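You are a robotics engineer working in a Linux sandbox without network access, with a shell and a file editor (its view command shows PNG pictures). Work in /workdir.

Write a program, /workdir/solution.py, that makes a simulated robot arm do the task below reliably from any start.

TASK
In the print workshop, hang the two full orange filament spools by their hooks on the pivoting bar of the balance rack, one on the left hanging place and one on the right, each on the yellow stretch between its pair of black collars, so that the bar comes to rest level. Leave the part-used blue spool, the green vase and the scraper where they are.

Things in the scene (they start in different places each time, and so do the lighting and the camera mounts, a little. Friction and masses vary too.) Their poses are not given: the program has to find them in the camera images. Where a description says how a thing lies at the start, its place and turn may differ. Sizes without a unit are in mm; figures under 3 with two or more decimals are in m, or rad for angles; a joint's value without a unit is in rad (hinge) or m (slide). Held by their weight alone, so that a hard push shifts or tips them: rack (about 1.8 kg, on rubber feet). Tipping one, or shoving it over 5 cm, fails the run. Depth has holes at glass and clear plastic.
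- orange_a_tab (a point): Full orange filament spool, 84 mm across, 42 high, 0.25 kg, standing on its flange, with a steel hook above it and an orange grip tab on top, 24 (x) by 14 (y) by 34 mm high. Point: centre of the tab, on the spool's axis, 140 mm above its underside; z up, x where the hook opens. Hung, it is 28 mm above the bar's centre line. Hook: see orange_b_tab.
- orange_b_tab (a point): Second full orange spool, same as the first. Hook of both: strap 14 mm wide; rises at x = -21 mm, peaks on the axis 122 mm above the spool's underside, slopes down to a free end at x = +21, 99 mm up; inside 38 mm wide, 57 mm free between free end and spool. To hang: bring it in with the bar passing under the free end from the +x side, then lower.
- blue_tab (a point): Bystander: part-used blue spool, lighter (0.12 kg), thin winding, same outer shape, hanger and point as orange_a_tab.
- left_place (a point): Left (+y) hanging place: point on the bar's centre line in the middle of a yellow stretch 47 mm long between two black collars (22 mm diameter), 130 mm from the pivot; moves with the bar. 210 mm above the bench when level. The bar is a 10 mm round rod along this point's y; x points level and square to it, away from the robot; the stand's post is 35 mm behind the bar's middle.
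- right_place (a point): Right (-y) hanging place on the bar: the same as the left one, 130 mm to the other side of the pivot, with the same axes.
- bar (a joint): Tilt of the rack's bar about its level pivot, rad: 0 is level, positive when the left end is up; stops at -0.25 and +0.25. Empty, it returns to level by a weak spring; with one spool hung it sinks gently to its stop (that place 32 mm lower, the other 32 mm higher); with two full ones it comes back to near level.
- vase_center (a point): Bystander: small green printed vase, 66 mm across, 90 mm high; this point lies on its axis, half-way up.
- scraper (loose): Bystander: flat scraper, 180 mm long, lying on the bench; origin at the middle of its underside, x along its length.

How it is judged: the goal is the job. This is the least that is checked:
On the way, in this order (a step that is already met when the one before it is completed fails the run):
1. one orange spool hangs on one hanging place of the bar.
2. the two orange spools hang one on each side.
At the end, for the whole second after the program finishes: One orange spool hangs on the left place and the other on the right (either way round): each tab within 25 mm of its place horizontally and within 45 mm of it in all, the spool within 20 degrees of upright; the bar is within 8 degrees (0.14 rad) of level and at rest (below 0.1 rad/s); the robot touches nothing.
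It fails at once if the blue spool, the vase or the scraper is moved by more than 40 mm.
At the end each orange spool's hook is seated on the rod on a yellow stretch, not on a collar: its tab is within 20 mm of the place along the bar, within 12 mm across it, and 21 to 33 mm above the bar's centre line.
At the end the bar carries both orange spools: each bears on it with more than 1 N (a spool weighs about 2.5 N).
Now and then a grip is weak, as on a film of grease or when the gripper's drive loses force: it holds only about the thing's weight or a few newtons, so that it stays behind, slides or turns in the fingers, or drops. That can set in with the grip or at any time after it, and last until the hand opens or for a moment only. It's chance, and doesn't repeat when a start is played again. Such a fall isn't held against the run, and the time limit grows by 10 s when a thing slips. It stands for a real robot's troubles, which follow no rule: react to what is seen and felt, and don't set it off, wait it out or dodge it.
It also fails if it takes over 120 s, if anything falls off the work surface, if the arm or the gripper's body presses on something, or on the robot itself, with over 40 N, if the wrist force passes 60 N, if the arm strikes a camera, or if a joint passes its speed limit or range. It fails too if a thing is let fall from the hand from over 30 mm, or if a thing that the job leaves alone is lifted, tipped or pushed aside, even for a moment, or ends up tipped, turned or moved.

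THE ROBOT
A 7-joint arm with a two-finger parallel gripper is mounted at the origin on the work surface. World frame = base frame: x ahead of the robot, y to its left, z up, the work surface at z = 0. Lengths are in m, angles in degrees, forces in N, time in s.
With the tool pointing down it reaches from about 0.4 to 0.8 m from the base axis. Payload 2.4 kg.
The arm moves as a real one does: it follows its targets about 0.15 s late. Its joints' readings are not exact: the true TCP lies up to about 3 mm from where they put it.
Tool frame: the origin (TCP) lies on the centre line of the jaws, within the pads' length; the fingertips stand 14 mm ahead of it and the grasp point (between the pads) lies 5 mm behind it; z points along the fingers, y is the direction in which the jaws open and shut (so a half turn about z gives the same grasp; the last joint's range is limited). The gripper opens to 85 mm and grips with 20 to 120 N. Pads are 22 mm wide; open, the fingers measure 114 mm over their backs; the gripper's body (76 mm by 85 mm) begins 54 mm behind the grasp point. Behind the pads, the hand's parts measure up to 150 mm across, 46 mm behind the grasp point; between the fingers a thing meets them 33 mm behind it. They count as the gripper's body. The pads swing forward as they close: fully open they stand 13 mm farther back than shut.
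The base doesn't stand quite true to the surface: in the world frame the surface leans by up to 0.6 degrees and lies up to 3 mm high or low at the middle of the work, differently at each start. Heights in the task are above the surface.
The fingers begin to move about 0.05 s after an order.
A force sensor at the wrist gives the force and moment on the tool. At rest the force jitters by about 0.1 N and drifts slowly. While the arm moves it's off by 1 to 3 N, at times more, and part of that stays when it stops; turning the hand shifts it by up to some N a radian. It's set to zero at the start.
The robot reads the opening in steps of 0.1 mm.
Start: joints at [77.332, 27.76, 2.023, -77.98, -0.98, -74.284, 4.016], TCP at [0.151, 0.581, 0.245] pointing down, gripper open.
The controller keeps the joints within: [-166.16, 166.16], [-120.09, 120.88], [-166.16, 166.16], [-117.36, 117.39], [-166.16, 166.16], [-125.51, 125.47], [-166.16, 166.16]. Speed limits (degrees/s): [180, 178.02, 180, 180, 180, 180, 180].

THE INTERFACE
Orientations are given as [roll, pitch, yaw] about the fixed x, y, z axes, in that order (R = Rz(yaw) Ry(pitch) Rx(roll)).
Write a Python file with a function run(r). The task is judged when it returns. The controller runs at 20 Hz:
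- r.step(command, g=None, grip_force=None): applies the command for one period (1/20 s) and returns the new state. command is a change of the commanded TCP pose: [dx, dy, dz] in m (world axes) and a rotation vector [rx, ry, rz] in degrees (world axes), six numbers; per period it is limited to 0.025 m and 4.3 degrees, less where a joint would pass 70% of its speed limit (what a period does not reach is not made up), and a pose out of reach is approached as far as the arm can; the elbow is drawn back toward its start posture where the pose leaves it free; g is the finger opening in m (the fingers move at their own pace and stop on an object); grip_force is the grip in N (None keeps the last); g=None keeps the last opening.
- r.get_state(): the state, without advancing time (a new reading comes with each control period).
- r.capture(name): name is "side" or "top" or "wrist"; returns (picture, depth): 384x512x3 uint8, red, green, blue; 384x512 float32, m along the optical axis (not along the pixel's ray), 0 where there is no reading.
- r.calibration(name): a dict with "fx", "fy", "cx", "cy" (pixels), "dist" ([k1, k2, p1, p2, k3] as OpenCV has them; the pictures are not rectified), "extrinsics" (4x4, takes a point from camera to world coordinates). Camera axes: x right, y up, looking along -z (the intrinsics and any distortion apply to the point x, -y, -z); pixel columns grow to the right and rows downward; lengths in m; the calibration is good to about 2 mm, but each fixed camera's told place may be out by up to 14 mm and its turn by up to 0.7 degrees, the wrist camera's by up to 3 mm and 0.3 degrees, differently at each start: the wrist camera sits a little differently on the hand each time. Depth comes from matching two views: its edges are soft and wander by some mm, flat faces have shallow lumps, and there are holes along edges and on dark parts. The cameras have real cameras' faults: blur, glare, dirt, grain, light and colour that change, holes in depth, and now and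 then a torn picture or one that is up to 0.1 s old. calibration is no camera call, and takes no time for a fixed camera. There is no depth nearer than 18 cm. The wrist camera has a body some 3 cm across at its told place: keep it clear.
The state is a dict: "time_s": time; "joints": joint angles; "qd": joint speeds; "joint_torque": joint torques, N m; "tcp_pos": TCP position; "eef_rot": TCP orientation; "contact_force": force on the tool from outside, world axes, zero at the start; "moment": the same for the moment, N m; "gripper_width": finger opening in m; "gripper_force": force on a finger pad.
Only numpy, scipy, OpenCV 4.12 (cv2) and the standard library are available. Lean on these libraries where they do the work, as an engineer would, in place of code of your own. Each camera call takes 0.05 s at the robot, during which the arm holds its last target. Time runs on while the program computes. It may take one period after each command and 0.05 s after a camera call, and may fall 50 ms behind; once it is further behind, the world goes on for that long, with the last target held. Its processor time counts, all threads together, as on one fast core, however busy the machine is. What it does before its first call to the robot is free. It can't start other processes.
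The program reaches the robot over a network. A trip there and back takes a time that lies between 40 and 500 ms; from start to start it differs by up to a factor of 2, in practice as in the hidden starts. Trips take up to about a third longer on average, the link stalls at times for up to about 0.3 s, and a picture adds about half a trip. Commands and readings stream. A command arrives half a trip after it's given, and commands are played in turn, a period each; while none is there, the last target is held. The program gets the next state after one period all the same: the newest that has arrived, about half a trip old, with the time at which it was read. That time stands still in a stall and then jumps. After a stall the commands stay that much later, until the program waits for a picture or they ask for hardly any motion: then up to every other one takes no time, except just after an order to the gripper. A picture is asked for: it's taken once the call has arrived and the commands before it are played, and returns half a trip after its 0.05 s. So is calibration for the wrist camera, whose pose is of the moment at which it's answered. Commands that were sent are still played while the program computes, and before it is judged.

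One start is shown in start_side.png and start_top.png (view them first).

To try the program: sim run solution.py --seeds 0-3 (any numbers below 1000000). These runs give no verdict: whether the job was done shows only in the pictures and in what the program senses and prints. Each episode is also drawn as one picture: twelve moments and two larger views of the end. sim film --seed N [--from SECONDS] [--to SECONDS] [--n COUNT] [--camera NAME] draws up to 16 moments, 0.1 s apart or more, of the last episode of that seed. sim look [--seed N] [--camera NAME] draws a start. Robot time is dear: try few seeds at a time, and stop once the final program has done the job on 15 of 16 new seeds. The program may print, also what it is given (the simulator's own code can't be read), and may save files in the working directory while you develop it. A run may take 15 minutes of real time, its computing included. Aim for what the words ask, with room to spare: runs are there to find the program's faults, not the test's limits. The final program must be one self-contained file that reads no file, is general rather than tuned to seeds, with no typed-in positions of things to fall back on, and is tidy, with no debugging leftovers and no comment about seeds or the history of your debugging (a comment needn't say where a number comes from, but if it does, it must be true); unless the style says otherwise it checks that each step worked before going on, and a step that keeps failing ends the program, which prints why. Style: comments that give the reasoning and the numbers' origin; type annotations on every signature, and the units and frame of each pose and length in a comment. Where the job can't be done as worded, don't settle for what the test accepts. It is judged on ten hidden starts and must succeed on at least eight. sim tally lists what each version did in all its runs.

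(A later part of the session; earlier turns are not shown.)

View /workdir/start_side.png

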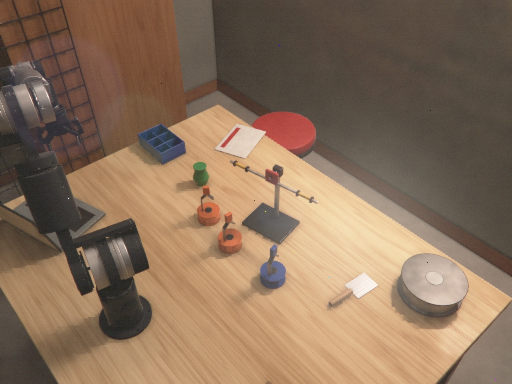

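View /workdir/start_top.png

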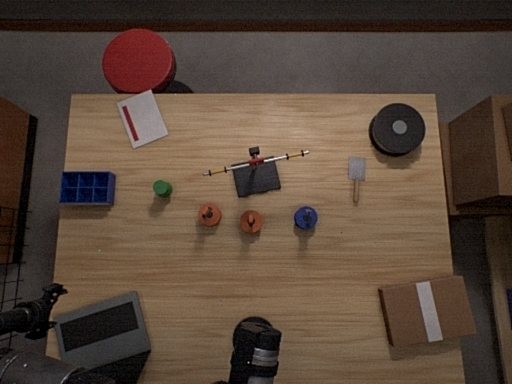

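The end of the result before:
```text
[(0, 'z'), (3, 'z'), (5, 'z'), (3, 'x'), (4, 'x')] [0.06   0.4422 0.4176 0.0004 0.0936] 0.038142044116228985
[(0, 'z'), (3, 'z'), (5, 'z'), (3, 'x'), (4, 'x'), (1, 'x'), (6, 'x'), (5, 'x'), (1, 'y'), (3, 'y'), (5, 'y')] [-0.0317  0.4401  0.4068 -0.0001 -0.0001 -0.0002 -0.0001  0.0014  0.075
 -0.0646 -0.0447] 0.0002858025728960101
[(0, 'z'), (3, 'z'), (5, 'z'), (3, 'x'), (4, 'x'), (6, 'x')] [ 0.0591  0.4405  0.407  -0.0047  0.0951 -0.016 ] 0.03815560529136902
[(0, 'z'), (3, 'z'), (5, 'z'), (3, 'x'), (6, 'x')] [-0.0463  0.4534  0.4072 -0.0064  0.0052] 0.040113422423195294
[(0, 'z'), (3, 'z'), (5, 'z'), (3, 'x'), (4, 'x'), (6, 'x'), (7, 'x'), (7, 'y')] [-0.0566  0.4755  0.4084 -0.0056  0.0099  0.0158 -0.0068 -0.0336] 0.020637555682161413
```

```bash
cd /workdir; cat > solution.py <<'E'
"""Hang the two orange filament spools on the balance rack so that its bar ends level.

Plan: the top camera finds things roughly, the wrist camera measures them. A spool is gripped by
its tab, carried round the other things and stopped just short of the bar, where one picture shows
both the held spool and the yellow stretch, so camera and arm errors cancel. The hook is then
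slid over the rod and lowered along the arc that the place follows. After every attempt the rack
is inspected, and the next action is chosen from what is seen.

Units: m, rad, N, s, unless a name ends in _DEG. A pose is a 4x4 matrix, in the world (base) frame
unless stated. Other frames:
  tool:  origin at the TCP, z along the fingers, jaws along y, wrist camera on the +x side;
  spool: origin in the middle of the underside, z up, x where the hook opens;
  rack:  origin at the middle of the level rod, y along it (left), x away from the robot;
  bar:   the rack frame, tilted about the pivot with the rod.
"""
from __future__ import annotations

from dataclasses import dataclass, replace
from itertools import product
from typing import Any, Optional

import cv2
import numpy as np
from scipy import ndimage, sparse
from scipy.optimize import least_squares
from scipy.sparse.csgraph import dijkstra
from scipy.spatial.transform import Rotation

Array = np.ndarray

# Spool, from the task's description (m, spool frame).
FLANGE_RADIUS = 0.042
FLANGE_TOP = 0.042
RISER_X = -0.021
TAB_CENTRE = 0.140
TAB_TOP = 0.157
TAB_LENGTH = 0.024          # along x
TAB_WIDTH = 0.014           # along y
SEAT_Z = 0.112              # rod's centre line when hung: 28 mm under the tab's centre
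ENTRY_Z = 0.076             # rod on its way in: 16 mm spare to the free end and to the flange
HUB_RADIUS = 0.015          # black centre of the flange, measured in wrist pictures

# Rack (m, rack frame), from the task's description ...
BAR_HEIGHT = 0.210          # above the bench
PLACE_Y = 0.130
STRETCH_HALF = 0.0235
ROD_RADIUS = 0.005
COLLAR_RADIUS = 0.011
POST_X = 0.035
TILT_STOP = 0.25            # rad
# ... and measured in wrist depth pictures.
PIVOT_Z = 0.022
ROD_HALF = 0.180
BASE_HALF = (0.065, 0.085)
BASE_TOP = 0.014            # above the bench

# Arm (m), fitted to joint and TCP readings. The span is the shoulder-to-wrist distance between
# the elbow's limit (0.443) and the straight arm (0.847), less a little at each end.
SHOULDER_Z = 0.280
WRIST_TO_TCP = 0.312
ARM_SPAN = (0.447, 0.842)
MAX_TURN = np.radians(150)  # hand against the arm's heading; the last joint stops at 166 degrees

# Choices.
PERIOD = 0.05
TRAVEL_Z = 0.31             # TCP height at which the fingertips clear the rack's top by 40 mm
GRIP_FORCE = 60.0
JAW_SPARE = 0.024           # opening beyond the tab's size: 12 mm a side for errors of 5 mm or so
STAND_OFF = 0.050           # spool's axis to rod before the hook goes in (the hook reaches 23 mm)
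MIN_CLEARANCE = 0.006       # no planned pose comes nearer than this to a thing
GOOD_CLEARANCE = 0.020      # more than this earns a plan nothing
BUMP_FORCE = 15.0           # well over the sensor's error in motion, well under the 40 N limit
FAST, CARRY, SLOW = 0.30, 0.16, 0.05   # m/s
TURN_RATE_DEG = 70.0        # per second; the controller allows 86
MAX_ATTEMPTS = 8            # grips in all; two do when nothing goes wrong
LEFT, RIGHT = 1, -1         # the sign of a place's y


class Failure(Exception):
    """A step did not work; the message says why."""


class Dropped(Failure):
    """The spool has left the fingers."""


# --------------------------------------------------------------------------------- geometry

def pose(xyz: Any = (0, 0, 0), roll: float = 0.0, pitch: float = 0.0, yaw: float = 0.0) -> Array:
    """Pose from a position (m) and angles about the fixed axes (rad)."""
    matrix = np.eye(4)
    matrix[:3, :3] = Rotation.from_euler("xyz", [roll, pitch, yaw]).as_matrix()
    matrix[:3, 3] = xyz
    return matrix


def hand_down(xyz: Any, yaw: float = 0.0) -> Array:
    """Tool pose with the fingers pointing straight down."""
    return pose(xyz, roll=np.pi, yaw=yaw)


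def moved(start: Array, shift: Any) -> Array:
    """The pose shifted along the world's axes (m)."""
    return pose(shift) @ start


def at_height(start: Array, z: float) -> Array:
    """The pose moved straight up or down to the world height z (m)."""
    return moved(start, (0, 0, z - start[2, 3]))


def transform(frame: Array, points: Any) -> Array:
    """Points (..., 3) given in a frame, expressed in that frame's parent."""
    return np.asarray(points) @ frame[:3, :3].T + frame[:3, 3]


def heading(frame: Array) -> float:
    """Direction of the frame's x axis about the vertical (rad)."""
    return float(np.arctan2(frame[1, 0], frame[0, 0]))


def lean(frame: Array) -> float:
    """Angle between the frame's z axis and the vertical (rad)."""
    return float(np.arccos(np.clip(frame[2, 2], -1, 1)))


def fit_plane(points: Array, tolerance: float) -> Array:
    """(a, b, c) of z = ax + by + c through most of the points; outliers lie over tolerance (m) off."""
    design = np.c_[points[:, :2], np.ones(len(points))]
    plane = np.array([0, 0, np.median(points[:, 2])])
    for limit in (4 * tolerance, 2 * tolerance, tolerance, tolerance):
        near = np.abs(design @ plane - points[:, 2]) < limit
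        plane = np.linalg.lstsq(design[near], points[near, 2], rcond=None)[0]
    return plane


@dataclass(frozen=True)
class Rack:
    """The rack's pose (world) and its bar's tilt (rad, positive with the left end up)."""
    frame: Array
    tilt: float = 0.0

    @property
    def bar(self) -> Array:
        """Pose of the bar frame (world)."""
        return self.frame @ pose((0, 0, PIVOT_Z), roll=self.tilt) @ pose((0, 0, -PIVOT_Z))

    def spool_at(self, y: float, rod_z: float, short: float = 0.0) -> Array:
        """World pose of an upright spool that opens toward the rod's point y (m, bar frame) and has
        that point at (short, 0, rod_z) in its own frame."""
        rod = transform(self.bar, (0, y, 0))
        return pose(rod, yaw=heading(self.frame)) @ pose((-short, 0, -rod_z))


# ------------------------------------------------------------------------------- perception

class View:
    """A colour and depth picture with the pose (world) of the camera that took it."""

    def __init__(self, picture: Array, depth: Array, calibration: dict, camera: Array) -> None:
        self.colour = picture.astype(np.float32)
        self.depth = depth
        self.camera = camera @ pose(roll=np.pi)   # to OpenCV's axes: y down, looking along +z
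        self.matrix = np.array([[calibration["fx"], 0, calibration["cx"]],
                                [0, calibration["fy"], calibration["cy"]], [0, 0, 1]])
        self.distortion = np.asarray(calibration["dist"], float)
        rays = cv2.initInverseRectificationMap(self.matrix, self.distortion, None, np.eye(3),
                                               depth.shape[::-1], cv2.CV_32FC1)
        local = np.dstack([rays[0] * depth, rays[1] * depth, depth])
        self.cloud = transform(self.camera, local).astype(np.float32)   # world, NaN in holes
        self.cloud[depth <= 0] = np.nan
        self.points = self.cloud[depth > 0]
        self.point_colours = self.colour[depth > 0]

    def sample(self, image: Array, points: Array, smooth: bool = False) -> Array:
        """An image's values where world points (rows, columns, 3) appear; NaN outside it."""
        local = transform(np.linalg.inv(self.camera), points).reshape(-1, 3)
        pixels = cv2.projectPoints(local, np.zeros(3), np.zeros(3), self.matrix, self.distortion)[0]
        pixels = pixels.reshape(*points.shape[:2], 2).astype(np.float32)
        return cv2.remap(image, pixels, None, cv2.INTER_LINEAR if smooth else cv2.INTER_NEAREST,
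                         borderValue=(np.nan,) * 3)

    def bench(self) -> tuple[Array, Array]:
        """The bench's plane (see fit_plane; world) and its colour."""
        points, colours = self.points[::13], self.point_colours[::13]
        low = (np.abs(points[:, 2]) < 0.04) & in_work_area(points)
        if low.sum() < 200:
            raise Failure("the bench is not in view")
        return fit_plane(points[low], 0.005), np.median(colours[low], axis=0)


def in_work_area(points: Array) -> Array:
    """Which world points lie over the part of the bench in front of the arm."""
    return (points[..., 0] > 0.22) & (points[..., 0] < 0.88) & (np.abs(points[..., 1]) < 0.52)


def tint(colour: Array, name: str) -> Array:
    """How strongly colours (..., 3) lean to the named hue, whatever their brightness."""
    weights = {"orange": (1, -1, 0), "blue": (-0.5, -0.5, 1), "green": (-0.75, 1, -0.25)}[name]
    return colour @ np.float32(weights) / (colour.sum(axis=-1) + 15)


def level_grid(centre: Any, half: float, step: float) -> Array:
    """A square of points (n, n, 3) at constant z round a centre (m)."""
    ticks = np.arange(-round(half / step), round(half / step) + 1) * step
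    x, y = np.meshgrid(ticks, ticks, indexing="ij")
    return np.dstack([x, y, np.zeros_like(x)]) + centre


def find_discs(view: View, name: str, centre: Any, half: float, count: int = 1) -> list[Array]:
    """Foot points (world) of up to count standing things of a colour within half (m) of a point.

    Each shows as a disc at a known height: a spool's flange, or the vase's top.
    """
    top, radius = (0.090, 0.026) if name == "green" else (FLANGE_TOP, FLANGE_RADIUS)
    step = 0.004
    plane, bench_colour = view.bench()
    grid = level_grid((centre[0], centre[1], 0), half + radius, step)
    grid[..., 2] = grid[..., :2] @ plane[:2] + plane[2] + top
    # Wood is orange too, so colour counts only against the bench's and only where raised. Depth
    # has holes round the hook, so the colour alone counts half there.
    coloured = np.clip((tint(view.sample(view.colour, grid), name) - tint(bench_colour, name))
                       / 0.04, -1, 1)
    height = view.sample(view.cloud, grid)[..., 2] - grid[..., 2] + top
    raised = np.where(np.isnan(height), 0.5, (height > 0.6 * top) & (height < TAB_TOP + 0.015))
    evidence = np.nan_to_num(coloured * raised)
    reach = np.linalg.norm(level_grid(0, 1.4 * radius, step), axis=2)
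    disc, surround = reach <= radius, (reach > radius) & (reach <= 1.4 * radius)
    score = cv2.filter2D(evidence, -1, disc / disc.sum() - 0.5 * surround / surround.sum(),
                         borderType=cv2.BORDER_CONSTANT)
    score[~in_work_area(grid) | (np.abs(grid[..., :2] - centre[:2]).max(axis=2) > half)] = 0
    found = []
    while len(found) < count and score.max() > 0.35:
        best = grid[np.unravel_index(score.argmax(), score.shape)]
        found.append(best - (0, 0, top))
        score[np.linalg.norm(grid - best, axis=2) < 1.7 * radius] = 0
    return found


def fit_flange(view: View, guess: Array) -> Array:
    """A spool's pose (world) from the top of its flange, given a guess good to about 20 mm.

    The flange is round, so the turn about the spool's axis stays as guessed.
    """
    local = transform(np.linalg.inv(guess), view.points) - (0, 0, FLANGE_TOP)
    near = (np.hypot(local[:, 0], local[:, 1]) < 0.05) & (np.abs(local[:, 2]) < 0.028)
    local, hue = local[near], tint(view.point_colours[near], "orange")
    local = local[hue > max(0.03, 0.5 * np.percentile(hue, 80))] if len(hue) else local
    if len(local) < 400:
        raise Failure("no spool is where one was expected")
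    a, b, c = fit_plane(local, 0.002)
    face = guess @ pose((0, 0, FLANGE_TOP + c), roll=np.arctan(b), pitch=-np.arctan(a))
    # Depth edges wander, so the centre comes from the colour edges of the rim and the hub.
    step = 0.001
    grid = level_grid(0, 0.072, step)
    world = transform(face, grid)
    orange = tint(view.sample(view.colour, world, smooth=True), "orange")
    orange = np.nan_to_num(np.clip(orange / np.percentile(hue, 80), 0, 1))
    orange[transform(np.linalg.inv(face), view.sample(view.cloud, world))[..., 2] < -0.008] = 0
    reach = np.linalg.norm(level_grid(0, 0.047, step), axis=2)
    rim, hub = (reach - FLANGE_RADIUS) / 0.002, (reach - HUB_RADIUS) / 0.002
    edges = 2 * hub * np.exp(-hub ** 2) - rim * np.exp(-rim ** 2)
    score = cv2.matchTemplate(np.float32(orange), np.float32(edges), cv2.TM_CCOEFF)
    row, column = np.add(np.unravel_index(score.argmax(), score.shape), len(edges) // 2)
    return face @ pose(grid[row, column] - (0, 0, FLANGE_TOP))


def fit_hook_axis(view: View, foot: Array) -> float:
    """Heading (rad, up to a half turn) of the hook of a spool standing at foot (world), from above."""
    local = view.points - foot
    hook = local[(np.hypot(local[:, 0], local[:, 1]) < 0.028)
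                 & (local[:, 2] > 0.095) & (local[:, 2] < TAB_TOP + 0.008)]
    if len(hook) < 100:
        raise Failure("the spool's hook is not in view")
    # Seen from above, hook and tab make a strip 46 mm by 14 mm.
    dx, dy = cv2.fitLine(np.float32(hook[:, :2]), cv2.DIST_L2, 0, 0.01, 0.01)[:2, 0]
    return float(np.arctan(dy / (dx + 1e-9)))


def riser_evidence(view: View, spool: Array) -> float:
    """From +1 if depth shows the hook's riser where this pose (world) puts it to -1 if it shows air."""
    y, z = np.meshgrid(np.linspace(-0.004, 0.004, 5), np.linspace(0.058, 0.094, 19))
    riser = transform(spool, np.dstack([np.full_like(y, RISER_X), y, z]))
    beyond = (np.linalg.norm(view.sample(view.cloud, riser) - view.camera[:3, 3], axis=2)
              - np.linalg.norm(riser - view.camera[:3, 3], axis=2))
    return float(np.mean(np.abs(beyond) < 0.010) - np.mean(beyond > 0.014))


def rack_points(view: View, low: float, high: float) -> Array:
    """World points between two heights (m) above the bench."""
    plane, _ = view.bench()
    height = view.points[:, 2] - view.points[:, :2] @ plane[:2] - plane[2]
    return view.points[(height > low) & (height < high) & in_work_area(view.points)]


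def find_pivot(view: View) -> Array:
    """Rough place (world) of the pivot: nothing else on the bench is higher than the rod."""
    points = rack_points(view, BAR_HEIGHT + 0.008, BAR_HEIGHT + 0.060)
    if len(points) < 10:
        raise Failure("the rack is not in view")
    return np.median(points, axis=0)


def find_rack(view: View) -> Rack:
    """The empty, level rack from a wrist picture that shows the whole bar."""
    points = rack_points(view, BAR_HEIGHT - 0.006, BAR_HEIGHT + 0.010)
    pivot = find_pivot(view)
    points = points[np.linalg.norm(points - pivot, axis=1) > 0.06]   # leave out the post's head
    if len(points) < 200:
        raise Failure("the bar is not in view")
    dx, dy, x, y = cv2.fitLine(np.float32(points[:, :2] * 1000), cv2.DIST_HUBER, 0, 0.01, 0.01)[:, 0]
    line = pose((x / 1000, y / 1000, np.median(points[:, 2]) - 0.004), yaw=np.arctan(-dx / dy))
    along = transform(np.linalg.inv(line), pivot)[1]
    return fit_bar(view, Rack(line @ pose((0, along, 0))), whole=True)


def fit_bar(view: View, guess: Rack, whole: bool) -> Rack:
    """Refine the rack's pose. With the whole bar in view its heading and tilt are measured too."""
    # The visible side of a round rod lies on average pi/4 of its radius in front of its axis.
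    points = view.points[np.abs(transform(np.linalg.inv(guess.frame), view.points)[:, 0]) < 0.02]
    rays = points - view.camera[:3, 3]
    points = points + np.pi / 4 * ROD_RADIUS * rays / np.linalg.norm(rays, axis=1, keepdims=True)

    def on_rod(rack: Rack, within: float) -> Array:
        """Which points lie within a distance (m) of the rod, clear of the pivot's plate."""
        x, y, z = transform(np.linalg.inv(rack.bar), points).T
        return (np.hypot(x, z) < within) & (np.abs(y) > 0.035) & (np.abs(y) < ROD_HALF)

    def adjusted(change: Array) -> Rack:
        """The guess with x, z (m, rack frame) and perhaps heading and tilt (rad) changed."""
        x, z, turn, tilt = change if whole else (*change, 0, 0)
        return Rack(guess.frame @ pose((x, 0, z), yaw=turn), guess.tilt + tilt)

    points = points[np.abs(points[:, 2] - guess.frame[2, 3]) < 0.06]
    if whole:
        guess = max((replace(guess, tilt=tilt) for tilt in np.linspace(-0.26, 0.26, 27)),
                    key=lambda rack: on_rod(rack, 0.007).sum())
    for within in (0.014, 0.008):
        rod = points[on_rod(guess, within)][::2]
        if len(rod) < 80:
            raise Failure("the bar is not where it was expected")
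        guess = adjusted(least_squares(
            lambda change: (transform(np.linalg.inv(adjusted(change).bar), rod)[:, ::2]
                            / (0.005, 0.002)).ravel(),   # the points' spread across and in depth
            np.zeros(4 if whole else 2), loss="soft_l1").x)

    # Along the rod, slide a pattern of two yellow stretches over the colours on its top.
    y = np.arange(-0.22, 0.22, 0.0005)
    top = np.stack([np.c_[np.full_like(y, x), y, np.full_like(y, 0.004)] for x in (-0.002, 0, 0.002)])
    colour = view.sample(view.colour, transform(guess.bar, top), smooth=True).mean(axis=0)
    yellow = colour[:, :2].min(axis=1) - colour[:, 2]
    shifts = np.arange(-60, 61) * 0.0005
    outside = (np.abs(np.abs(y - shifts[:, None]) - PLACE_Y) - STRETCH_HALF) / 0.004
    score = (-outside * np.exp(-outside ** 2)) @ np.nan_to_num(yellow, nan=np.nanmedian(yellow))
    if score.max() < 100:
        raise Failure("the yellow stretches are not in view")
    shift = guess.bar[:3, 1] * shifts[score.argmax()]
    return replace(guess, frame=moved(guess.frame, shift))


def find_hung_tabs(view: View, rack: Rack) -> dict[int, Array]:
    """For each side on which a spool hangs, its tab's centre (world)."""
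    x, y, z = transform(np.linalg.inv(rack.bar), view.points).T
    above = ((np.abs(x) < 0.03) & (z > 0.025) & (z < 0.065)
             & (tint(view.point_colours, "orange") > 0.04))
    tabs = {}
    for side in (LEFT, RIGHT):
        points = view.points[above & (side * y > 0.045) & (side * y < ROD_HALF + 0.02)]
        if len(points) > 60:
            top = points[points[:, 2] > np.percentile(points[:, 2], 90) - 0.004]
            tabs[side] = np.median(top, axis=0) - (0, 0, TAB_TOP - TAB_CENTRE)
    return tabs


# --------------------------------------------------------------------------------- planning

def rings(foot: Array, levels: list[tuple[float, float]]) -> Array:
    """Outline of an upright round thing at foot (world) from (radius, height) pairs, as spheres.

    All obstacles are arrays of spheres, a row (x, y, z, radius) each, in the world frame.
    """
    spheres = []
    for radius, z in levels:
        for angle in np.linspace(0, 2 * np.pi, round(radius / 0.003), endpoint=False):
            spheres.append([*(foot + (radius * np.cos(angle), radius * np.sin(angle), z)), 0.001])
    return np.array(spheres)


def spool_obstacle(foot: Array) -> Array:
    """Spheres round an upright spool: flanges, hook and tab."""
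    return rings(foot, [(FLANGE_RADIUS, 0.005), (FLANGE_RADIUS, FLANGE_TOP), (0.024, 0.075),
                        (0.024, 0.103), (0.014, 0.130), (0.014, TAB_TOP)])


def rack_obstacle(rack: Rack) -> Array:
    """Spheres round the rod, collars and pivot plate, and round the post and base."""
    collars = [side * PLACE_Y + end * (STRETCH_HALF + 0.003) for side, end in product((1, -1), (1, -1))]
    bar = np.array([(0, y, 0, ROD_RADIUS) for y in np.linspace(-0.175, 0.175, 29)]
                   + [(0, y, 0, COLLAR_RADIUS) for y in collars]
                   + [(0, y, z, 0.013) for y, z in product((-0.017, 0, 0.017), (0.008, 0.031))])
    stand = np.array([(POST_X, 0, -z, 0.012) for z in np.linspace(0, 0.19, 10)]
                     + [(POST_X, 0, PIVOT_Z, 0.025)]
                     + [(x * BASE_HALF[0], y * BASE_HALF[1], BASE_TOP - BAR_HEIGHT, 0)
                        for x, y in product(np.linspace(-1, 1, 5), repeat=2)])
    return np.r_[np.c_[transform(rack.bar, bar[:, :3]), bar[:, 3]],
                 np.c_[transform(rack.frame, stand[:, :3]), stand[:, 3]]]


def clearance(obstacles: Array, tool: Array, opening: float, spool: Optional[Array] = None,
              shifts: Array = np.zeros((1, 3))) -> Array:
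    """Gap (m) from the hand at tool, and a spool held at spool (both world), to the obstacles.

    One gap is returned for each shift (n, 3; world) of both. The hand's sizes are the task's.
    """
    boxes = [  # centre and half sizes, tool frame
        ((0, 0, -0.006), (0.011, opening / 2 + 0.015, 0.020)),   # pads
        ((0, 0, -0.042), (0.019, opening / 2 + 0.033, 0.016)),   # finger links
        ((0, 0, -0.075), (0.019, 0.072, 0.028)),                 # knuckles
        ((0, 0, -0.190), (0.038, 0.043, 0.131)),                 # body and wrist
        ((0.060, -0.007, -0.135), (0.028, 0.020, 0.025))]        # camera
    centres = obstacles[:, :3] - shifts[:, None]
    local = np.float32(transform(np.linalg.inv(tool), centres))
    gaps = [np.linalg.norm(np.maximum(np.abs(local - np.float32(centre)) - np.float32(half), 0), axis=2)
            for centre, half in boxes]
    if spool is not None:
        local = transform(np.linalg.inv(spool), centres)
        reach = np.hypot(local[..., 0], local[..., 1])
        for radius, top in ((FLANGE_RADIUS, FLANGE_TOP), (0.024, TAB_TOP)):
            gaps.append(np.hypot(np.maximum(reach - radius, 0),
                                 np.maximum(np.abs(local[..., 2] - top / 2) - top / 2, 0)))
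    return (np.min(gaps, axis=0) - obstacles[:, 3]).min(axis=1)


def sweep(shift: Any) -> Array:
    """Shifts (n, 3) at most 8 mm apart along a straight move."""
    return np.linspace((0, 0, 0), shift, 2 + int(np.linalg.norm(shift) / 0.008))


def reachable(tool: Array, shifts: Array = np.zeros((1, 3))) -> Array:
    """Whether the arm reaches the tool pose (world) under each shift (n, 3)."""
    wrist = transform(tool, (0, 0, -WRIST_TO_TCP)) + shifts - (0, 0, SHOULDER_Z)
    span = np.linalg.norm(wrist, axis=1)
    return (span > ARM_SPAN[0]) & (span < ARM_SPAN[1])


def turn_needed(tool: Array) -> float:
    """The last joint's angle (rad, unsigned) for a tool pose (world), near enough."""
    return abs(heading(tool) - np.arctan2(tool[1, 3], tool[0, 3]))


@dataclass(frozen=True)
class Grasp:
    """A way to hold the tab: the hand's turn from the hook's x and its lean about the jaws (rad)."""
    turn: float
    pitch: float = 0.0

    @property
    def width(self) -> float:
        """The tab's size between the jaws (m)."""
        return TAB_LENGTH if abs(np.sin(self.turn)) > 0.5 else TAB_WIDTH

    @property
    def opening(self) -> float:
        """The jaws' opening for coming and going (m)."""
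        return self.width + JAW_SPARE

    def tool(self, spool: Array) -> Array:
        """Tool pose for a spool's pose (both world). The fingertips cover 29 mm of the 34 mm tab."""
        return spool @ pose((0, 0, TAB_CENTRE + 0.002), np.pi, self.pitch, self.turn)

    def approach(self, spool: Array) -> list[Array]:
        """Tool poses (world) from travel height down to the tab, the last 50 mm along the fingers."""
        before = self.tool(spool) @ pose((0, 0, -0.05))
        return [at_height(before, max(TRAVEL_Z, before[2, 3])), before, self.tool(spool)]

    def room(self, spool: Array, obstacles: Array) -> float:
        """Least gap (m) on the approach; negative if the arm cannot make it."""
        high, before, tool = self.approach(spool)
        shifts = np.r_[sweep(before[:3, 3] - tool[:3, 3]),
                       sweep(high[:3, 3] - before[:3, 3]) + before[:3, 3] - tool[:3, 3]]
        if turn_needed(tool) > MAX_TURN or not reachable(tool, shifts).all():
            return -1.0
        return float(clearance(obstacles, tool, self.opening, shifts=shifts).min())


# For hanging, the jaws close along the hook's x. The fingers then stay on either side of the rod,
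# clear of the collars; the camera sees flange and rod together; and whichever way the hook
# faces, one of the two grasps is within the last joint's range.
HANGING_GRASPS = [Grasp(np.pi / 2), Grasp(-np.pi / 2)]
# For fetching a spool from beside or under the bar, any face will do and the hand may lean.
FETCHING_GRASPS = [Grasp(turn, pitch) for pitch, turn in product(
    np.radians([0, 15, -15, 30, -30, 45, -45, 60, -60]), np.radians([0, 180, 90, -90]))]


def route(obstacles: Array, avoid: list[Array], tool: Array, spool: Array, width: float,
          goals: Array) -> Array:
    """Level path, as shifts (n, 3; world), that takes a held spool to the cheapest goal (m, 2; world).

    Nearness costs extra, and so does passing over a point in avoid (world), where a spool that
    slipped out would land on something.
    """
    step = 0.0125
    grid = level_grid((0.55, 0, spool[2, 3]), 0.52, step)
    grid = grid[in_work_area(grid[:, len(grid) // 2])]
    nodes = grid.reshape(-1, 3)
    shifts = nodes - spool[:3, 3]
    gap = clearance(obstacles[obstacles[:, 2] > spool[2, 3] - 0.05], tool, width, spool, shifts)
    cost = 1 + 30 * np.clip(1 - gap / 0.045, 0, 1) ** 2
    for point in avoid:
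        cost += 20 * np.clip(1 - np.linalg.norm((nodes - point)[:, :2], axis=1) / 0.13, 0, 1)
    ends = [np.linalg.norm(nodes[:, :2] - end, axis=1).argmin() for end in (spool[:2, 3], *goals)]
    blocked = (gap < MIN_CLEARANCE) | ~reachable(tool, shifts)
    blocked[ends] = False   # the callers have checked the true ends, which lie between nodes
    cost[blocked] = np.inf

    index = np.arange(len(nodes)).reshape(grid.shape[:2])
    pairs = [(index[:-1], index[1:]), (index[:, :-1], index[:, 1:]),
             (index[:-1, :-1], index[1:, 1:]), (index[:-1, 1:], index[1:, :-1])]
    a, b = (np.concatenate([pair[k].ravel() for pair in pairs]) for k in (0, 1))
    weights = np.linalg.norm(nodes[a] - nodes[b], axis=1) * (cost[a] + cost[b])
    total, previous = dijkstra(sparse.csr_matrix((weights, (a, b)), shape=(len(nodes),) * 2),
                               directed=False, indices=ends[0], return_predecessors=True)
    best = int(total[ends[1:]].argmin())
    if not np.isfinite(total[ends[1 + best]]):
        raise Failure("there is no free way to carry the spool")
    path = [ends[1 + best]]
    while path[-1] != ends[0]:
        path.append(previous[path[-1]])
    return np.r_[shifts[path[-2:0:-1]].reshape(-1, 3), [[*(goals[best] - spool[:2, 3]), 0]]]


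# ------------------------------------------------------------------------------------ motion

def to_vector(tool: Array) -> Array:
    """(x, y, z, roll, pitch, yaw) of a tool pose, with the roll near +pi so that it has no jump.

    Interpolating these never turns the hand through yaw = pi, where its last joint has its stop.
    """
    roll, pitch, yaw = Rotation.from_matrix(tool[:3, :3]).as_euler("xyz")
    return np.array([*tool[:3, 3], roll % (2 * np.pi), pitch, yaw])


class Arm:
    """Smooth, guarded motion over a slow link, and the cameras."""

    def __init__(self, robot: Any) -> None:
        self.robot = robot
        self.lens = robot.calibration("wrist")
        self.state = robot.get_state()
        self.target = self.tool   # the commanded pose (world): the sum of all steps sent
        self.mount = np.linalg.inv(self.tool) @ self.lens["extrinsics"]   # camera, tool frame
        self.held_width: Optional[float] = None   # the tab's size (m) while it is in the jaws

    @property
    def tool(self) -> Array:
        """The tool pose (world) last reported."""
        return pose(self.state["tcp_pos"], *np.radians(self.state["eef_rot"]))

    def step(self, target: Array, opening: Optional[float] = None) -> None:
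        """Command a tool pose (world) for one period, and notice if the jaws have shut on nothing."""
        turn = Rotation.from_matrix(target[:3, :3] @ self.target[:3, :3].T).as_rotvec(degrees=True)
        self.state = self.robot.step([*(target[:3, 3] - self.target[:3, 3]), *turn], opening, GRIP_FORCE)
        self.target = target
        if self.held_width and self.state["gripper_width"] < self.held_width / 2:
            self.held_width = None
            raise Dropped("the spool slipped out of the fingers")

    def wait(self, seconds: float) -> None:
        """Hold still."""
        for _ in range(round(seconds / PERIOD)):
            self.step(self.target)

    def move(self, waypoints: list[Array], speed: float, settle: bool = True) -> None:
        """Move through tool poses (world) at a speed (m/s), stopping at once on a bump."""
        knots = np.array([to_vector(tool) for tool in (self.target, *waypoints)])
        legs = np.diff(knots, axis=0)
        times = np.r_[0, np.cumsum(np.maximum(
            np.linalg.norm(legs[:, :3], axis=1) / speed,
            np.degrees(np.linalg.norm(legs[:, 3:], axis=1)) / TURN_RATE_DEG) + 1e-6)]
        # A moving average over 7 periods turns the constant speed into ramps and rounds corners.
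        ticks = np.arange(-3, np.ceil(times[-1] / PERIOD) + 4) * PERIOD
        path = np.column_stack([np.interp(ticks, times, column) for column in knots.T])
        force = np.array(self.state["contact_force"])
        for vector in ndimage.uniform_filter1d(path, 7, axis=0, mode="nearest")[1:]:
            self.step(pose(vector[:3], *vector[3:]))
            if np.linalg.norm(self.state["contact_force"] - force) > BUMP_FORCE:
                raise Failure("the hand bumped into something")
        if settle:
            self.settle()

    def settle(self) -> None:
        """Wait until the late readings show the arm at rest on its target."""
        for _ in range(50):
            self.step(self.target)
            error = np.linalg.norm(self.tool[:3, 3] - self.target[:3, 3])
            if error < 0.003 and np.abs(self.state["qd"]).max() < 1.0:
                return
        self.target = self.tool   # the controller does not make up what it left out
        if error > 0.008:
            raise Failure(f"the arm stopped {error * 1000:.0f} mm short of its target")

    def travel(self, tool: Array) -> None:
        """Take the empty hand over everything to a pose (world) at or above travel height."""
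        if self.target[2, 3] < TRAVEL_Z - 0.005:
            self.move([at_height(self.target, TRAVEL_Z)], FAST, settle=False)
        self.move([tool], FAST)

    def open(self, opening: float, wait: bool = True) -> None:
        """Set the jaws to an opening (m), letting go of what they hold."""
        self.held_width = None
        self.step(self.target, opening)
        for _ in range(50 if wait else 0):
            if abs(self.state["gripper_width"] - opening) < 0.004:
                return
            self.step(self.target)
        if wait:
            raise Failure("the jaws did not open")

    def close(self, width: float) -> None:
        """Close the jaws and check that they stop on something of the expected width (m)."""
        self.step(self.target, 0.0)
        steady = 0
        for _ in range(50):
            before = self.state
            self.step(self.target)
            now = self.state["gripper_width"]
            if self.state["time_s"] > before["time_s"]:   # in a stall the old reading repeats
                still = abs(now - before["gripper_width"]) < 0.0003 and now < width + 0.012
                steady = steady + 1 if still else 0
            if steady >= 3:
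                break
        if abs(now - width) > 0.005:
            raise Failure(f"the jaws closed to {now * 1000:.0f} mm, not {width * 1000:.0f} mm")
        self.held_width = width

    def look(self) -> View:
        """A wrist picture; the arm must be at rest."""
        picture, depth = self.robot.capture("wrist")
        self.state = self.robot.get_state()
        return View(picture, depth, self.lens, self.tool @ self.mount)

    def look_from(self, xy: Any, z: float, yaw: float = 0.0) -> View:
        """A wrist picture with the camera over xy (world) and the TCP at height z (m)."""
        tool = hand_down((xy[0], xy[1], z), yaw) @ pose((-self.mount[0, 3], -self.mount[1, 3], 0))
        for _ in range(20):   # slide along the arm's heading until it is within reach
            if not reachable(tool)[0]:
                outward = np.r_[tool[:2, 3], 0] / np.linalg.norm(tool[:2, 3])
                tool = moved(tool, outward * (0.01 if np.linalg.norm(tool[:2, 3]) < 0.55 else -0.01))
        self.travel(tool)
        return self.look()

    def look_top(self) -> View:
        """A picture from the fixed top camera."""
        calibration = self.robot.calibration("top")
        return View(*self.robot.capture("top"), calibration, np.asarray(calibration["extrinsics"]))


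# -------------------------------------------------------------------------------------- task

class Job:
    """What is known of the scene, and the steps of the job."""

    def __init__(self, arm: Arm) -> None:
        self.arm = arm
        self.home = arm.tool                      # from here the arm hides nothing from the top camera
        self.rack = Rack(np.eye(4))
        self.bystanders: dict[str, Array] = {}    # foot points (world) by colour
        self.standing: list[Array] = []           # poses (world) of the orange spools on the bench
        self.hung: dict[int, Array] = {}          # tab centres (world) by side
        self.last_seen = np.zeros(3)              # where the spool in hand was last (world)

    def log(self, message: str) -> None:
        """Print a line of progress."""
        print(f"[{self.arm.state['time_s']:5.1f} s] {message}")

    # ---- looking

    def survey(self) -> None:
        """Find everything: roughly from the top camera, then exactly from the wrist."""
        for tries_left in (2, 1, 0):
            top = self.arm.look_top()
            found = {name: find_discs(top, name, (0.55, 0), 0.5, count)
                     for name, count in (("orange", 2), ("blue", 1), ("green", 1))}
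            if sum(map(len, found.values())) == 4:
                break
            if not tries_left:
                raise Failure("the top camera does not show three spools and the vase")
        rough = find_pivot(top)
        view = self.arm.look_from(rough[:2] + (0.025, 0), 0.40)
        self.rack = find_rack(view)
        # The top camera's error, up to 30 mm, is nearly the same shift all over the bench.
        error = (find_pivot(view) - rough) * (1, 1, 0)
        self.bystanders = {name: found[name][0] + error for name in ("blue", "green")}
        self.refine_bystanders(view)
        self.standing = [self.measure_spool(foot + error) for foot in found["orange"]]

    def refine_bystanders(self, view: View) -> None:
        """Take the places of the blue spool and the vase from a wrist picture that shows them."""
        for name, foot in self.bystanders.items():
            if np.isfinite(view.sample(view.cloud, level_grid(foot + (0, 0, 0.05), 0.05, 0.01))).mean() > 0.8:
                self.bystanders[name] = (find_discs(view, name, foot, 0.03) or [foot])[0]

    def measure_spool(self, foot: Array) -> Array:
        """Pose (world) of the orange spool that stands within about 50 mm of a point (world)."""
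        view = self.arm.look_from(foot, TRAVEL_Z)
        found = find_discs(view, "orange", foot, 0.06)
        if not found:
            raise Failure("no orange spool stands where one was expected")
        spool = fit_flange(view, pose(found[0]))
        if lean(spool) > 0.2:
            raise Failure("the spool does not stand upright")
        foot = spool[:3, 3]
        axis = fit_hook_axis(view, foot)
        self.refine_bystanders(view)
        # From above the hook's two ends look alike. From an angle, along the hook, the near end
        # either shows the riser or lets the camera see through.
        options = [pose(foot, yaw=axis), pose(foot, yaw=axis + np.pi)]
        vote = 0.0
        for ahead, aside in ((0.10, 0), (0.09, 0.05), (0.09, -0.05)):
            view = self.arm.look_from(transform(options[0], (ahead, aside, 0)), TRAVEL_Z)
            vote += riser_evidence(view, options[0]) - riser_evidence(view, options[1])
            if abs(vote) > 0.4:
                spool = options[0 if vote > 0 else 1]
                self.log(f"spool at {foot.round(3)}, hook toward {np.degrees(heading(spool)):.0f} deg")
                return spool
        raise Failure("cannot tell which way the hook opens")

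    def inspect(self) -> None:
        """Measure the bar's tilt and what hangs on it, once the bar has stopped moving."""
        over = transform(self.rack.frame, (0.025, 0, 0))
        view = self.arm.look_from(over, 0.40, heading(self.rack.frame))
        self.rack = fit_bar(view, self.rack, whole=True)
        for _ in range(8):
            tilt = self.rack.tilt
            view = self.arm.look()
            self.rack = fit_bar(view, self.rack, whole=True)
            if abs(self.rack.tilt - tilt) < 0.006:   # pictures are 0.3 s apart or more: 0.02 rad/s
                break
        self.hung = find_hung_tabs(view, self.rack)
        self.log(f"bar tilt {self.rack.tilt:+.3f} rad; tabs from their places (mm): "
                 f"{ {side: (self.tab_offset(side) * 1000).round(1).tolist() for side in self.hung} }")

    def tab_offset(self, side: int) -> Array:
        """A hung spool's tab from its place (m): across the bar, outward along it, and above it."""
        x, y, z = transform(np.linalg.inv(self.rack.bar), self.hung[side])
        # The spool hangs plumb, so its hook sits under the tab, not square to a tilted rod.
        return np.array([x, side * (y - z * np.tan(self.rack.tilt)) - PLACE_Y, z / np.cos(self.rack.tilt)])

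    def seated(self, side: int) -> bool:
        """Whether that side's hook sits on the yellow stretch (17 mm of play each way; 28 mm high)."""
        across, along, above = self.tab_offset(side)
        return abs(across) < 0.008 and abs(along) < 0.018 and 0.022 < above < 0.0325

    def find_lost_spool(self) -> Array:
        """Pose (world) of a spool that is neither on the bar nor known to stand on the bench."""
        def strangers(view: View, centre: Any, half: float) -> list[Array]:
            """Orange spools in view other than the known one."""
            return [foot for foot in find_discs(view, "orange", centre, half, 2)
                    if all(np.linalg.norm((foot - known[:3, 3])[:2]) > 0.06 for known in self.standing)]

        found = strangers(self.arm.look_from(self.last_seen[:2] + (0.05, 0), 0.38), self.last_seen, 0.2)
        if not found:
            self.arm.travel(at_height(self.home, TRAVEL_Z))
            found = strangers(self.arm.look_top(), (0.55, 0), 0.5)
        if not found:
            raise Failure("the lost spool is not standing anywhere in view")
        return self.measure_spool(found[0])

    # ---- choosing

    def obstacles(self, without: Optional[Array] = None, rack: Optional[Rack] = None) -> Array:
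        """Spheres round everything but one standing spool, with the rack as it is or as given."""
        feet = [spool[:3, 3] for spool in self.standing if spool is not without]
        feet += [tab - (0, 0, TAB_CENTRE) for tab in self.hung.values()] + [self.bystanders["blue"]]
        vase = rings(self.bystanders["green"], [(0.035, 0.03), (0.035, 0.06), (0.035, 0.09)])
        return np.vstack([rack_obstacle(rack or self.rack), vase, *map(spool_obstacle, feet)])

    def place_room(self, rack: Rack, side: int, last_tilt: float, feet: list[Array]) -> float:
        """Least gap (m) from a spool being hung on a side to the vase and to spools at feet (world)."""
        things = np.vstack([rings(self.bystanders["green"], [(0.035, 0.09)]), *map(spool_obstacle, feet)])
        poses = [rack.spool_at(side * PLACE_Y, ENTRY_Z, short) for short in np.linspace(0, STAND_OFF, 4)]
        poses += [replace(rack, tilt=tilt).spool_at(side * PLACE_Y, SEAT_Z) for tilt in (rack.tilt, last_tilt)]
        return min(clearance(things, HANGING_GRASPS[0].tool(spool), TAB_LENGTH, spool)[0] for spool in poses)

    def pick_room(self, spool: Array, grasp: Grasp, side: int) -> float:
        """Least gap (m) in gripping a standing spool and lifting it to a side's entry height."""
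        obstacles = self.obstacles(without=spool)
        entry = self.rack.spool_at(side * PLACE_Y, ENTRY_Z)
        if turn_needed(grasp.tool(entry)) > MAX_TURN:
            return -1.0
        # The flange cannot hit what stands beside it by rising, so only higher things count.
        lift = clearance(obstacles[obstacles[:, 2] > spool[2, 3] + 0.06], grasp.tool(spool), grasp.width,
                         spool, sweep((0, 0, entry[2, 3] - spool[2, 3])))
        return min(grasp.room(spool, obstacles), lift.min())

    def choose(self) -> tuple[Array, int, Optional[Grasp]]:
        """The standing spool to take next, its side, and its grasp (None if it must be fetched)."""
        plans = []
        for spool, side in product(self.standing, {LEFT, RIGHT} - set(self.hung)):
            blue, others = [self.bystanders["blue"]], [s[:3, 3] for s in self.standing if s is not spool]
            if self.hung:
                room = self.place_room(self.rack, side, 0.0, blue)
            else:   # the first spool sinks to the stop, which lifts the other place out of harm's way
                sunk = replace(self.rack, tilt=-side * TILT_STOP)
                room = min(self.place_room(self.rack, side, sunk.tilt, blue + others),
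                           self.place_room(sunk, -side, 0.0, blue))
            place = transform(self.rack.bar, (0, side * PLACE_Y, 0))
            opposite = transform(self.rack.bar, (0, -side * PLACE_Y, 0))
            # A spool left standing near the first one's place would be hard to get at later.
            crowding = sum(max(0.0, 0.15 - np.linalg.norm((foot - place)[:2])) for foot in others)
            distance = np.linalg.norm(spool[:3, 3] - place) + sum(np.linalg.norm(f - opposite) for f in others)
            grasp = max(HANGING_GRASPS, key=lambda g: min(self.pick_room(spool, g, side), GOOD_CLEARANCE)
                        - 0.001 * turn_needed(g.tool(spool)))
            direct = self.pick_room(spool, grasp, side) > 2 * MIN_CLEARANCE
            merit = 100 * min(room, GOOD_CLEARANCE) - 5 * crowding - distance + 0.1 * direct
            plans.append((merit, room, spool, side, grasp if direct else None))
        _, room, spool, side, grasp = max(plans, key=lambda plan: plan[0])
        self.log(f"next: {'left' if side == LEFT else 'right'} place, {room * 1000:.0f} mm of room there")
        return spool, side, grasp

    # ---- handling

    def grip(self, spool: Array, grasp: Grasp) -> None:
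        """Close the hand on the tab of the spool at a pose (world)."""
        high, before, tool = grasp.approach(spool)
        self.last_seen = spool[:3, 3]
        self.standing = [other for other in self.standing if other is not spool]
        self.arm.open(grasp.opening, wait=False)
        self.arm.travel(high)
        self.arm.move([before], CARRY, settle=False)
        self.arm.move([tool], 1.5 * SLOW)
        self.arm.close(grasp.width)

    def let_go(self, grasp: Grasp) -> None:
        """Open the hand and draw it back along the fingers, then up."""
        self.arm.open(grasp.opening)
        self.arm.wait(0.15)
        back = self.arm.target @ pose((0, 0, -0.05))
        self.arm.move([back], 2 * SLOW, settle=False)
        self.arm.move([at_height(back, max(TRAVEL_Z, back[2, 3]))], FAST, settle=False)

    def measure_hold(self, view: View, hold: Array) -> tuple[Array, float]:
        """The held spool's pose (tool frame) in a picture, and how far (m) it has slipped from hold."""
        seen = np.linalg.inv(self.arm.tool) @ fit_flange(view, self.arm.tool @ hold)
        change = np.linalg.inv(hold) @ seen
        # Sideways it differs by the camera's error anyway, so only sliding and turning count.
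        return seen, float(abs(change[2, 3]) + FLANGE_RADIUS * lean(change))

    def carry(self, hold: Array, width: float, goals: Array, turn: float = 0.0) -> None:
        """Carry the spool (pose hold, tool frame) level to one of goals (m, 2; world), turning it (rad)."""
        tool = self.arm.target
        avoid = [*self.bystanders.values(), *(spool[:3, 3] for spool in self.standing),
                 self.rack.frame[:3, 3]]
        shifts = route(self.obstacles(), avoid, tool, tool @ hold, width, goals)
        # The turn is made about the spool's axis and spread evenly over the way.
        spool = tool @ hold
        self.arm.move([pose(spool[:3, 3] + shift, yaw=turn * (k + 1) / len(shifts))
                       @ pose(-spool[:3, 3]) @ tool for k, shift in enumerate(shifts)], CARRY)

    def fetch(self, spool: Array) -> None:
        """Bring a spool that stands too near the bar for a hanging grasp out into the open."""
        obstacles = self.obstacles(without=spool)
        grasp = max(FETCHING_GRASPS, key=lambda g: min(g.room(spool, obstacles), GOOD_CLEARANCE)
                    - 0.006 * abs(g.pitch) - 0.001 * turn_needed(g.tool(spool)))
        room = grasp.room(spool, obstacles)
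        if room < MIN_CLEARANCE:
            raise Failure("the hand has no room to grip the spool")
        self.log(f"fetching a spool, hand leaning {np.degrees(grasp.pitch):.0f} deg, {room * 1000:.0f} mm of room")
        spots = [spot for spot in level_grid((0.55, 0, spool[2, 3]), 0.27, 0.03).reshape(-1, 3)
                 if self.is_free(moved(spool, spot - spool[:3, 3]), grasp, obstacles)]
        if not spots:
            raise Failure("there is no free spot to set the spool down")
        self.grip(spool, grasp)
        hold = np.linalg.inv(self.arm.target) @ spool
        lift = 0.012
        self.arm.move([moved(self.arm.target, (0, 0, lift))], SLOW, settle=False)
        self.carry(hold, grasp.width, np.array(spots)[:, :2])
        self.arm.move([moved(self.arm.target, (0, 0, -lift))], SLOW)
        foot = (self.arm.target @ hold)[:3, 3]
        self.let_go(grasp)
        self.standing.append(self.measure_spool(foot))

    def is_free(self, spool: Array, grasp: Grasp, obstacles: Array) -> bool:
        """Whether a spool can be left at a pose (world) with a grasp, and then taken for hanging."""
        # 100 mm from everything is room for the flange (42), or the knuckles (72) with some spare.
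        return (np.linalg.norm(obstacles[:, :2] - spool[:2, 3], axis=1).min() > 0.10
                and reachable(HANGING_GRASPS[0].tool(spool), sweep((0, 0, 0.16))).all()
                and grasp.room(spool, obstacles) > GOOD_CLEARANCE)

    def hang(self, spool: Array, side: int, grasp: Grasp) -> None:
        """Take a standing spool to a side of the bar and hang it there."""
        self.grip(spool, grasp)
        start = self.arm.target
        hold = np.linalg.inv(start) @ spool
        self.arm.move([moved(start, (0, 0, 0.02))], SLOW)
        hold, slip = self.measure_hold(self.arm.look(), hold)
        self.log(f"lifted; slip {slip * 1000:.1f} mm")
        if slip > 0.005:
            self.set_down(hold, spool[2, 3], grasp)
            raise Failure("the spool slid in the fingers, so it was set down again")

        y = self.target_y(side)
        waiting = self.rack.spool_at(y, ENTRY_Z, STAND_OFF)
        self.arm.move([at_height(start, (waiting @ np.linalg.inv(hold))[2, 3])], CARRY, settle=False)
        self.carry(hold, grasp.width, waiting[None, :2, 3], heading(grasp.tool(waiting)) - heading(start))

        view = self.arm.look()
        hold, slip = self.measure_hold(view, hold)
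        rack = fit_bar(view, self.rack, whole=False)
        self.log(f"at the bar; slip {slip * 1000:.1f} mm, bar off by "
                 f"{((rack.frame - self.rack.frame)[:3, 3] * 1000).round(1)} mm")
        release = np.linalg.inv(hold)
        self.arm.move([rack.spool_at(y, ENTRY_Z, STAND_OFF) @ release,
                       rack.spool_at(y, ENTRY_Z) @ release], 1.5 * SLOW, settle=False)
        self.seat(rack, y, release, grasp)

    def set_down(self, hold: Array, bench_z: float, grasp: Grasp) -> None:
        """Lower the held spool (pose hold, tool frame) onto the bench (world height, m) and let go."""
        spool = self.arm.target @ hold
        gap = spool[2, 3] - FLANGE_RADIUS * np.sin(lean(spool)) - bench_z
        self.arm.move([moved(self.arm.target, (0, 0, -max(gap, 0)))], SLOW)
        self.let_go(grasp)

    def target_y(self, side: int) -> float:
        """Where to hang on a side (m, bar frame): as far out as the other spool, to balance it."""
        outward = self.tab_offset(-side)[1] if -side in self.hung else 0.0
        return side * (PLACE_Y + float(np.clip(outward, -0.010, 0.010)))

    def seat(self, rack: Rack, y: float, release: Array, grasp: Grasp) -> None:
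        """Lower the hook onto the rod at y (m, bar frame); release is the tool's pose, spool frame.

        The hand follows the place down until the bar is as it will stay, so nothing falls or swings:
        level against a second spool, or else just short of the stop, so as not to press on that.
        """
        side = int(np.sign(y))
        last_tilt = 0.0 if -side in self.hung else -side * (TILT_STOP - 0.035)
        self.arm.move([replace(rack, tilt=tilt).spool_at(y, SEAT_Z) @ release
                       for tilt in np.linspace(rack.tilt, last_tilt, 4)], 0.8 * SLOW)
        self.let_go(grasp)

    def rehang(self, side: int) -> None:
        """Lift a hanging spool off the rod and seat it again where it belongs."""
        self.log(f"re-seating the {'left' if side == LEFT else 'right'} spool")
        spool = pose(self.hung[side] - (0, 0, TAB_CENTRE), yaw=heading(self.rack.frame))
        grasp = min(HANGING_GRASPS, key=lambda g: turn_needed(g.tool(spool)))
        y = self.target_y(side)
        self.grip(spool, grasp)
        release = np.linalg.inv(spool) @ self.arm.target
        # Relieved of this spool, the bar follows it up: to level, or to the stop if one hangs opposite.
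        rack = replace(self.rack, tilt=side * TILT_STOP if -side in self.hung else 0.0)
        clear = rack.spool_at(y, SEAT_Z - 0.022) @ release   # the hook passes over a collar
        self.arm.move([at_height(self.arm.target, clear[2, 3])], 0.8 * SLOW)
        self.arm.wait(1.0)
        self.arm.move([clear], SLOW, settle=False)
        self.seat(rack, y, release, grasp)

    # ---- the whole job

    def act(self) -> bool:
        """Do the next thing that the scene calls for; False if there is nothing left to do."""
        if len(self.hung) + len(self.standing) < 2:
            self.standing.append(self.find_lost_spool())
        askew = [side for side in self.hung if not self.seated(side)]
        if askew:
            self.rehang(askew[0])
        elif self.standing and len(self.hung) < 2:
            spool, side, grasp = self.choose()
            if grasp is None:
                self.fetch(spool)
                return True
            self.hang(spool, side, grasp)
        elif abs(self.rack.tilt) > 0.09:   # two thirds of the 0.14 rad that counts as level
            self.rehang(max(self.hung, key=lambda side: abs(self.tab_offset(side)[1])))
        else:
            return False
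        self.inspect()
        return True

    def work(self) -> None:
        """Survey, then act until the job is seen to be done."""
        self.survey()
        for _ in range(MAX_ATTEMPTS):
            try:
                if not self.act():
                    self.log("done: both spools hang and the bar is level")
                    return
            except Failure as failure:
                self.log(f"trouble: {failure}")
                self.last_seen = self.arm.tool[:3, 3]
                self.let_go(HANGING_GRASPS[0])
                self.inspect()
        raise Failure(f"not done after {MAX_ATTEMPTS} attempts")


def run(r: Any) -> None:
    """Do the job with the robot r, or print why it cannot be done."""
    try:
        Job(Arm(r)).work()
    except Failure as failure:
        print(f"Stopped: {failure}")
E
cat > t1.py <<'E'
import pickle,glob,time,numpy as np
from solution import *
np.set_printoptions(precision=4,suppress=True)
for f in sorted(glob.glob('d/ex1*')):
    o=pickle.load(open(f,'rb'));print(f)
    t=time.process_time();V=[View(*x[1],x[2],x[2]['extrinsics']) for x in o];print('view',(time.process_time()-t)/len(V))
    t=time.process_time()
    fd={n:find_discs(V[0],n,(0.55,0),.5,c) for n,c in (('orange',3),('blue',2),('green',2))};print(fd,find_pivot(V[0]),time.process_time()-t)
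    t=time.process_time();rk=find_rack(V[9]);print('rack',rk.frame[:3,3],np.degrees(heading(rk.frame)),rk.tilt,V[9].bench()[0]@[*rk.frame[:2,3],1],find_pivot(V[9]),time.process_time()-t)
    for k in (10,11,12):
        r2=fit_bar(V[k],rk,False);print('  ',(r2.frame-rk.frame)[:3,3])
    for k,foot in zip((3,6),sorted(fd['orange'][:2],key=lambda p:-p[1])):
        g=find_discs(V[k],'orange',foot,.06)[0]
        for j in range(3):
            t=time.process_time();s=fit_flange(V[k+j],pose(g));ax=fit_hook_axis(V[k+j],s[:3,3])
            if j==0: s0,a0=s[:3,3],ax
            print(s[:3,3],round(np.degrees(lean(s)),1),round(np.degrees(ax),1),[round(riser_evidence(V[k+j],pose(s0,yaw=a0+h)),2) for h in (0,np.pi)],round(time.process_time()-t,2))
E
python3 t1.py
```

```text
d/ex1_594_-142.pkl
view 0.0484552672
{'orange': [array([0.47  , 0.008 , 0.0063]), array([0.554 , 0.132 , 0.0064])], 'blue': [array([ 0.438 , -0.252 ,  0.0075]), array([ 0.782 , -0.5   ,  0.0117])], 'green': [array([0.578 , 0.356 , 0.0054]), array([ 0.726 , -0.5   ,  0.0112])]} [ 0.5968 -0.142   0.2449] 0.2203619590000001
rack [ 0.5848 -0.1355  0.2098] -22.478425674504788 0.006846407925822344 -0.0011752731436291044 [ 0.606  -0.1421  0.2455] 0.13271110500000027
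   [-0.0008 -0.0002 -0.0016]
   [-0.0054 -0.0118 -0.002 ]
   [ 0.0005 -0.0007  0.0006]
[ 0.5492  0.1442 -0.002 ] 0.4 19.7 [0.04, 0.08] 0.08
[ 0.5512  0.1459 -0.0011] 0.3 24.4 [0.02, -0.25] 0.06
[ 0.5515  0.1472 -0.0015] 0.7 17.6 [0.08, -0.15] 0.06
[ 0.4682  0.017  -0.0024] 0.2 22.9 [0.05, 0.07] 0.08
[ 0.4703  0.0179 -0.002 ] 0.5 31.8 [0.0, 0.13] 0.06
[ 0.4705  0.0194 -0.0026] 0.9 20.2 [0.01, 0.13] 0.06
d/ex1_647_64.pkl
view 0.06139454799999999
{'orange': [array([ 0.466 ,  0.336 , -0.0037]), array([ 0.462 , -0.1   , -0.0086])], 'blue': [array([ 0.382 ,  0.    , -0.0067]), array([ 0.81  , -0.5   , -0.0165])], 'green': [array([ 0.554 ,  0.4   , -0.0038])]} [0.6465 0.0621 0.2277] 0.1391579369999998
rack [0.6504 0.0438 0.2104] -13.273733076697807 -0.003981971964557719 -0.00020764294252950677 [0.6721 0.0407 0.2456] 0.1322645709999999
   [ 0.0041  0.0237 -0.0021]
   [-0.0001  0.0005 -0.0013]
   [-0.0001 -0.001  -0.0011]
[0.4766 0.317  0.0005] 0.5 40.5 [0.13, 0.0] 0.07
[0.4782 0.3182 0.0014] 1.1 45.1 [0.0, 0.13] 0.08
[0.4774 0.3199 0.0009] 0.8 39.3 [0.11, -0.11] 0.09
[ 0.4654 -0.1159  0.0006] 0.9 20.8 [0.13, 0.01] 0.11
[ 0.4684 -0.1148  0.0014] 0.8 23.2 [0.0, 0.02] 0.08
[ 0.4677 -0.1143  0.0011] 0.5 16.4 [-0.03, 0.12] 0.06
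d/ex1_687_59.pkl
view 0.04990189459999996
{'orange': [array([0.498 , 0.1   , 0.0032]), array([0.438 , 0.236 , 0.0041])], 'blue': [array([ 0.482 , -0.192 ,  0.0005]), array([ 0.806 , -0.5   , -0.0001])], 'green': [array([0.558 , 0.336 , 0.0058]), array([ 0.782 , -0.476 , -0.0001])]} [0.6876 0.0604 0.2447] 0.1536177280000004
rack [0.6546 0.0485 0.2109] -0.4227142504090633 0.0038263428261463045 -4.055572372676803e-06 [0.6612 0.0494 0.2464] 0.10755519199999952
   [-0.0008  0.001  -0.0013]
   [-0.0004  0.001  -0.0008]
   [ 0.     -0.     -0.0017]
[0.423  0.2231 0.0001] 0.2 19.0 [0.07, 0.07] 0.08
[0.424  0.2232 0.0006] 0.2 21.5 [0.0, -0.45] 0.08
[0.424  0.2263 0.0009] 0.5 12.6 [0.0, -0.33] 0.06
[ 0.482   0.0921 -0.001 ] 0.2 41.1 [0.03, 0.05] 0.08
[ 0.4821  0.0931 -0.0005] 0.2 48.4 [0.19, -0.44] 0.06
[ 0.482   0.0933 -0.0006] 0.4 40.9 [0.0, -0.49] 0.08
```

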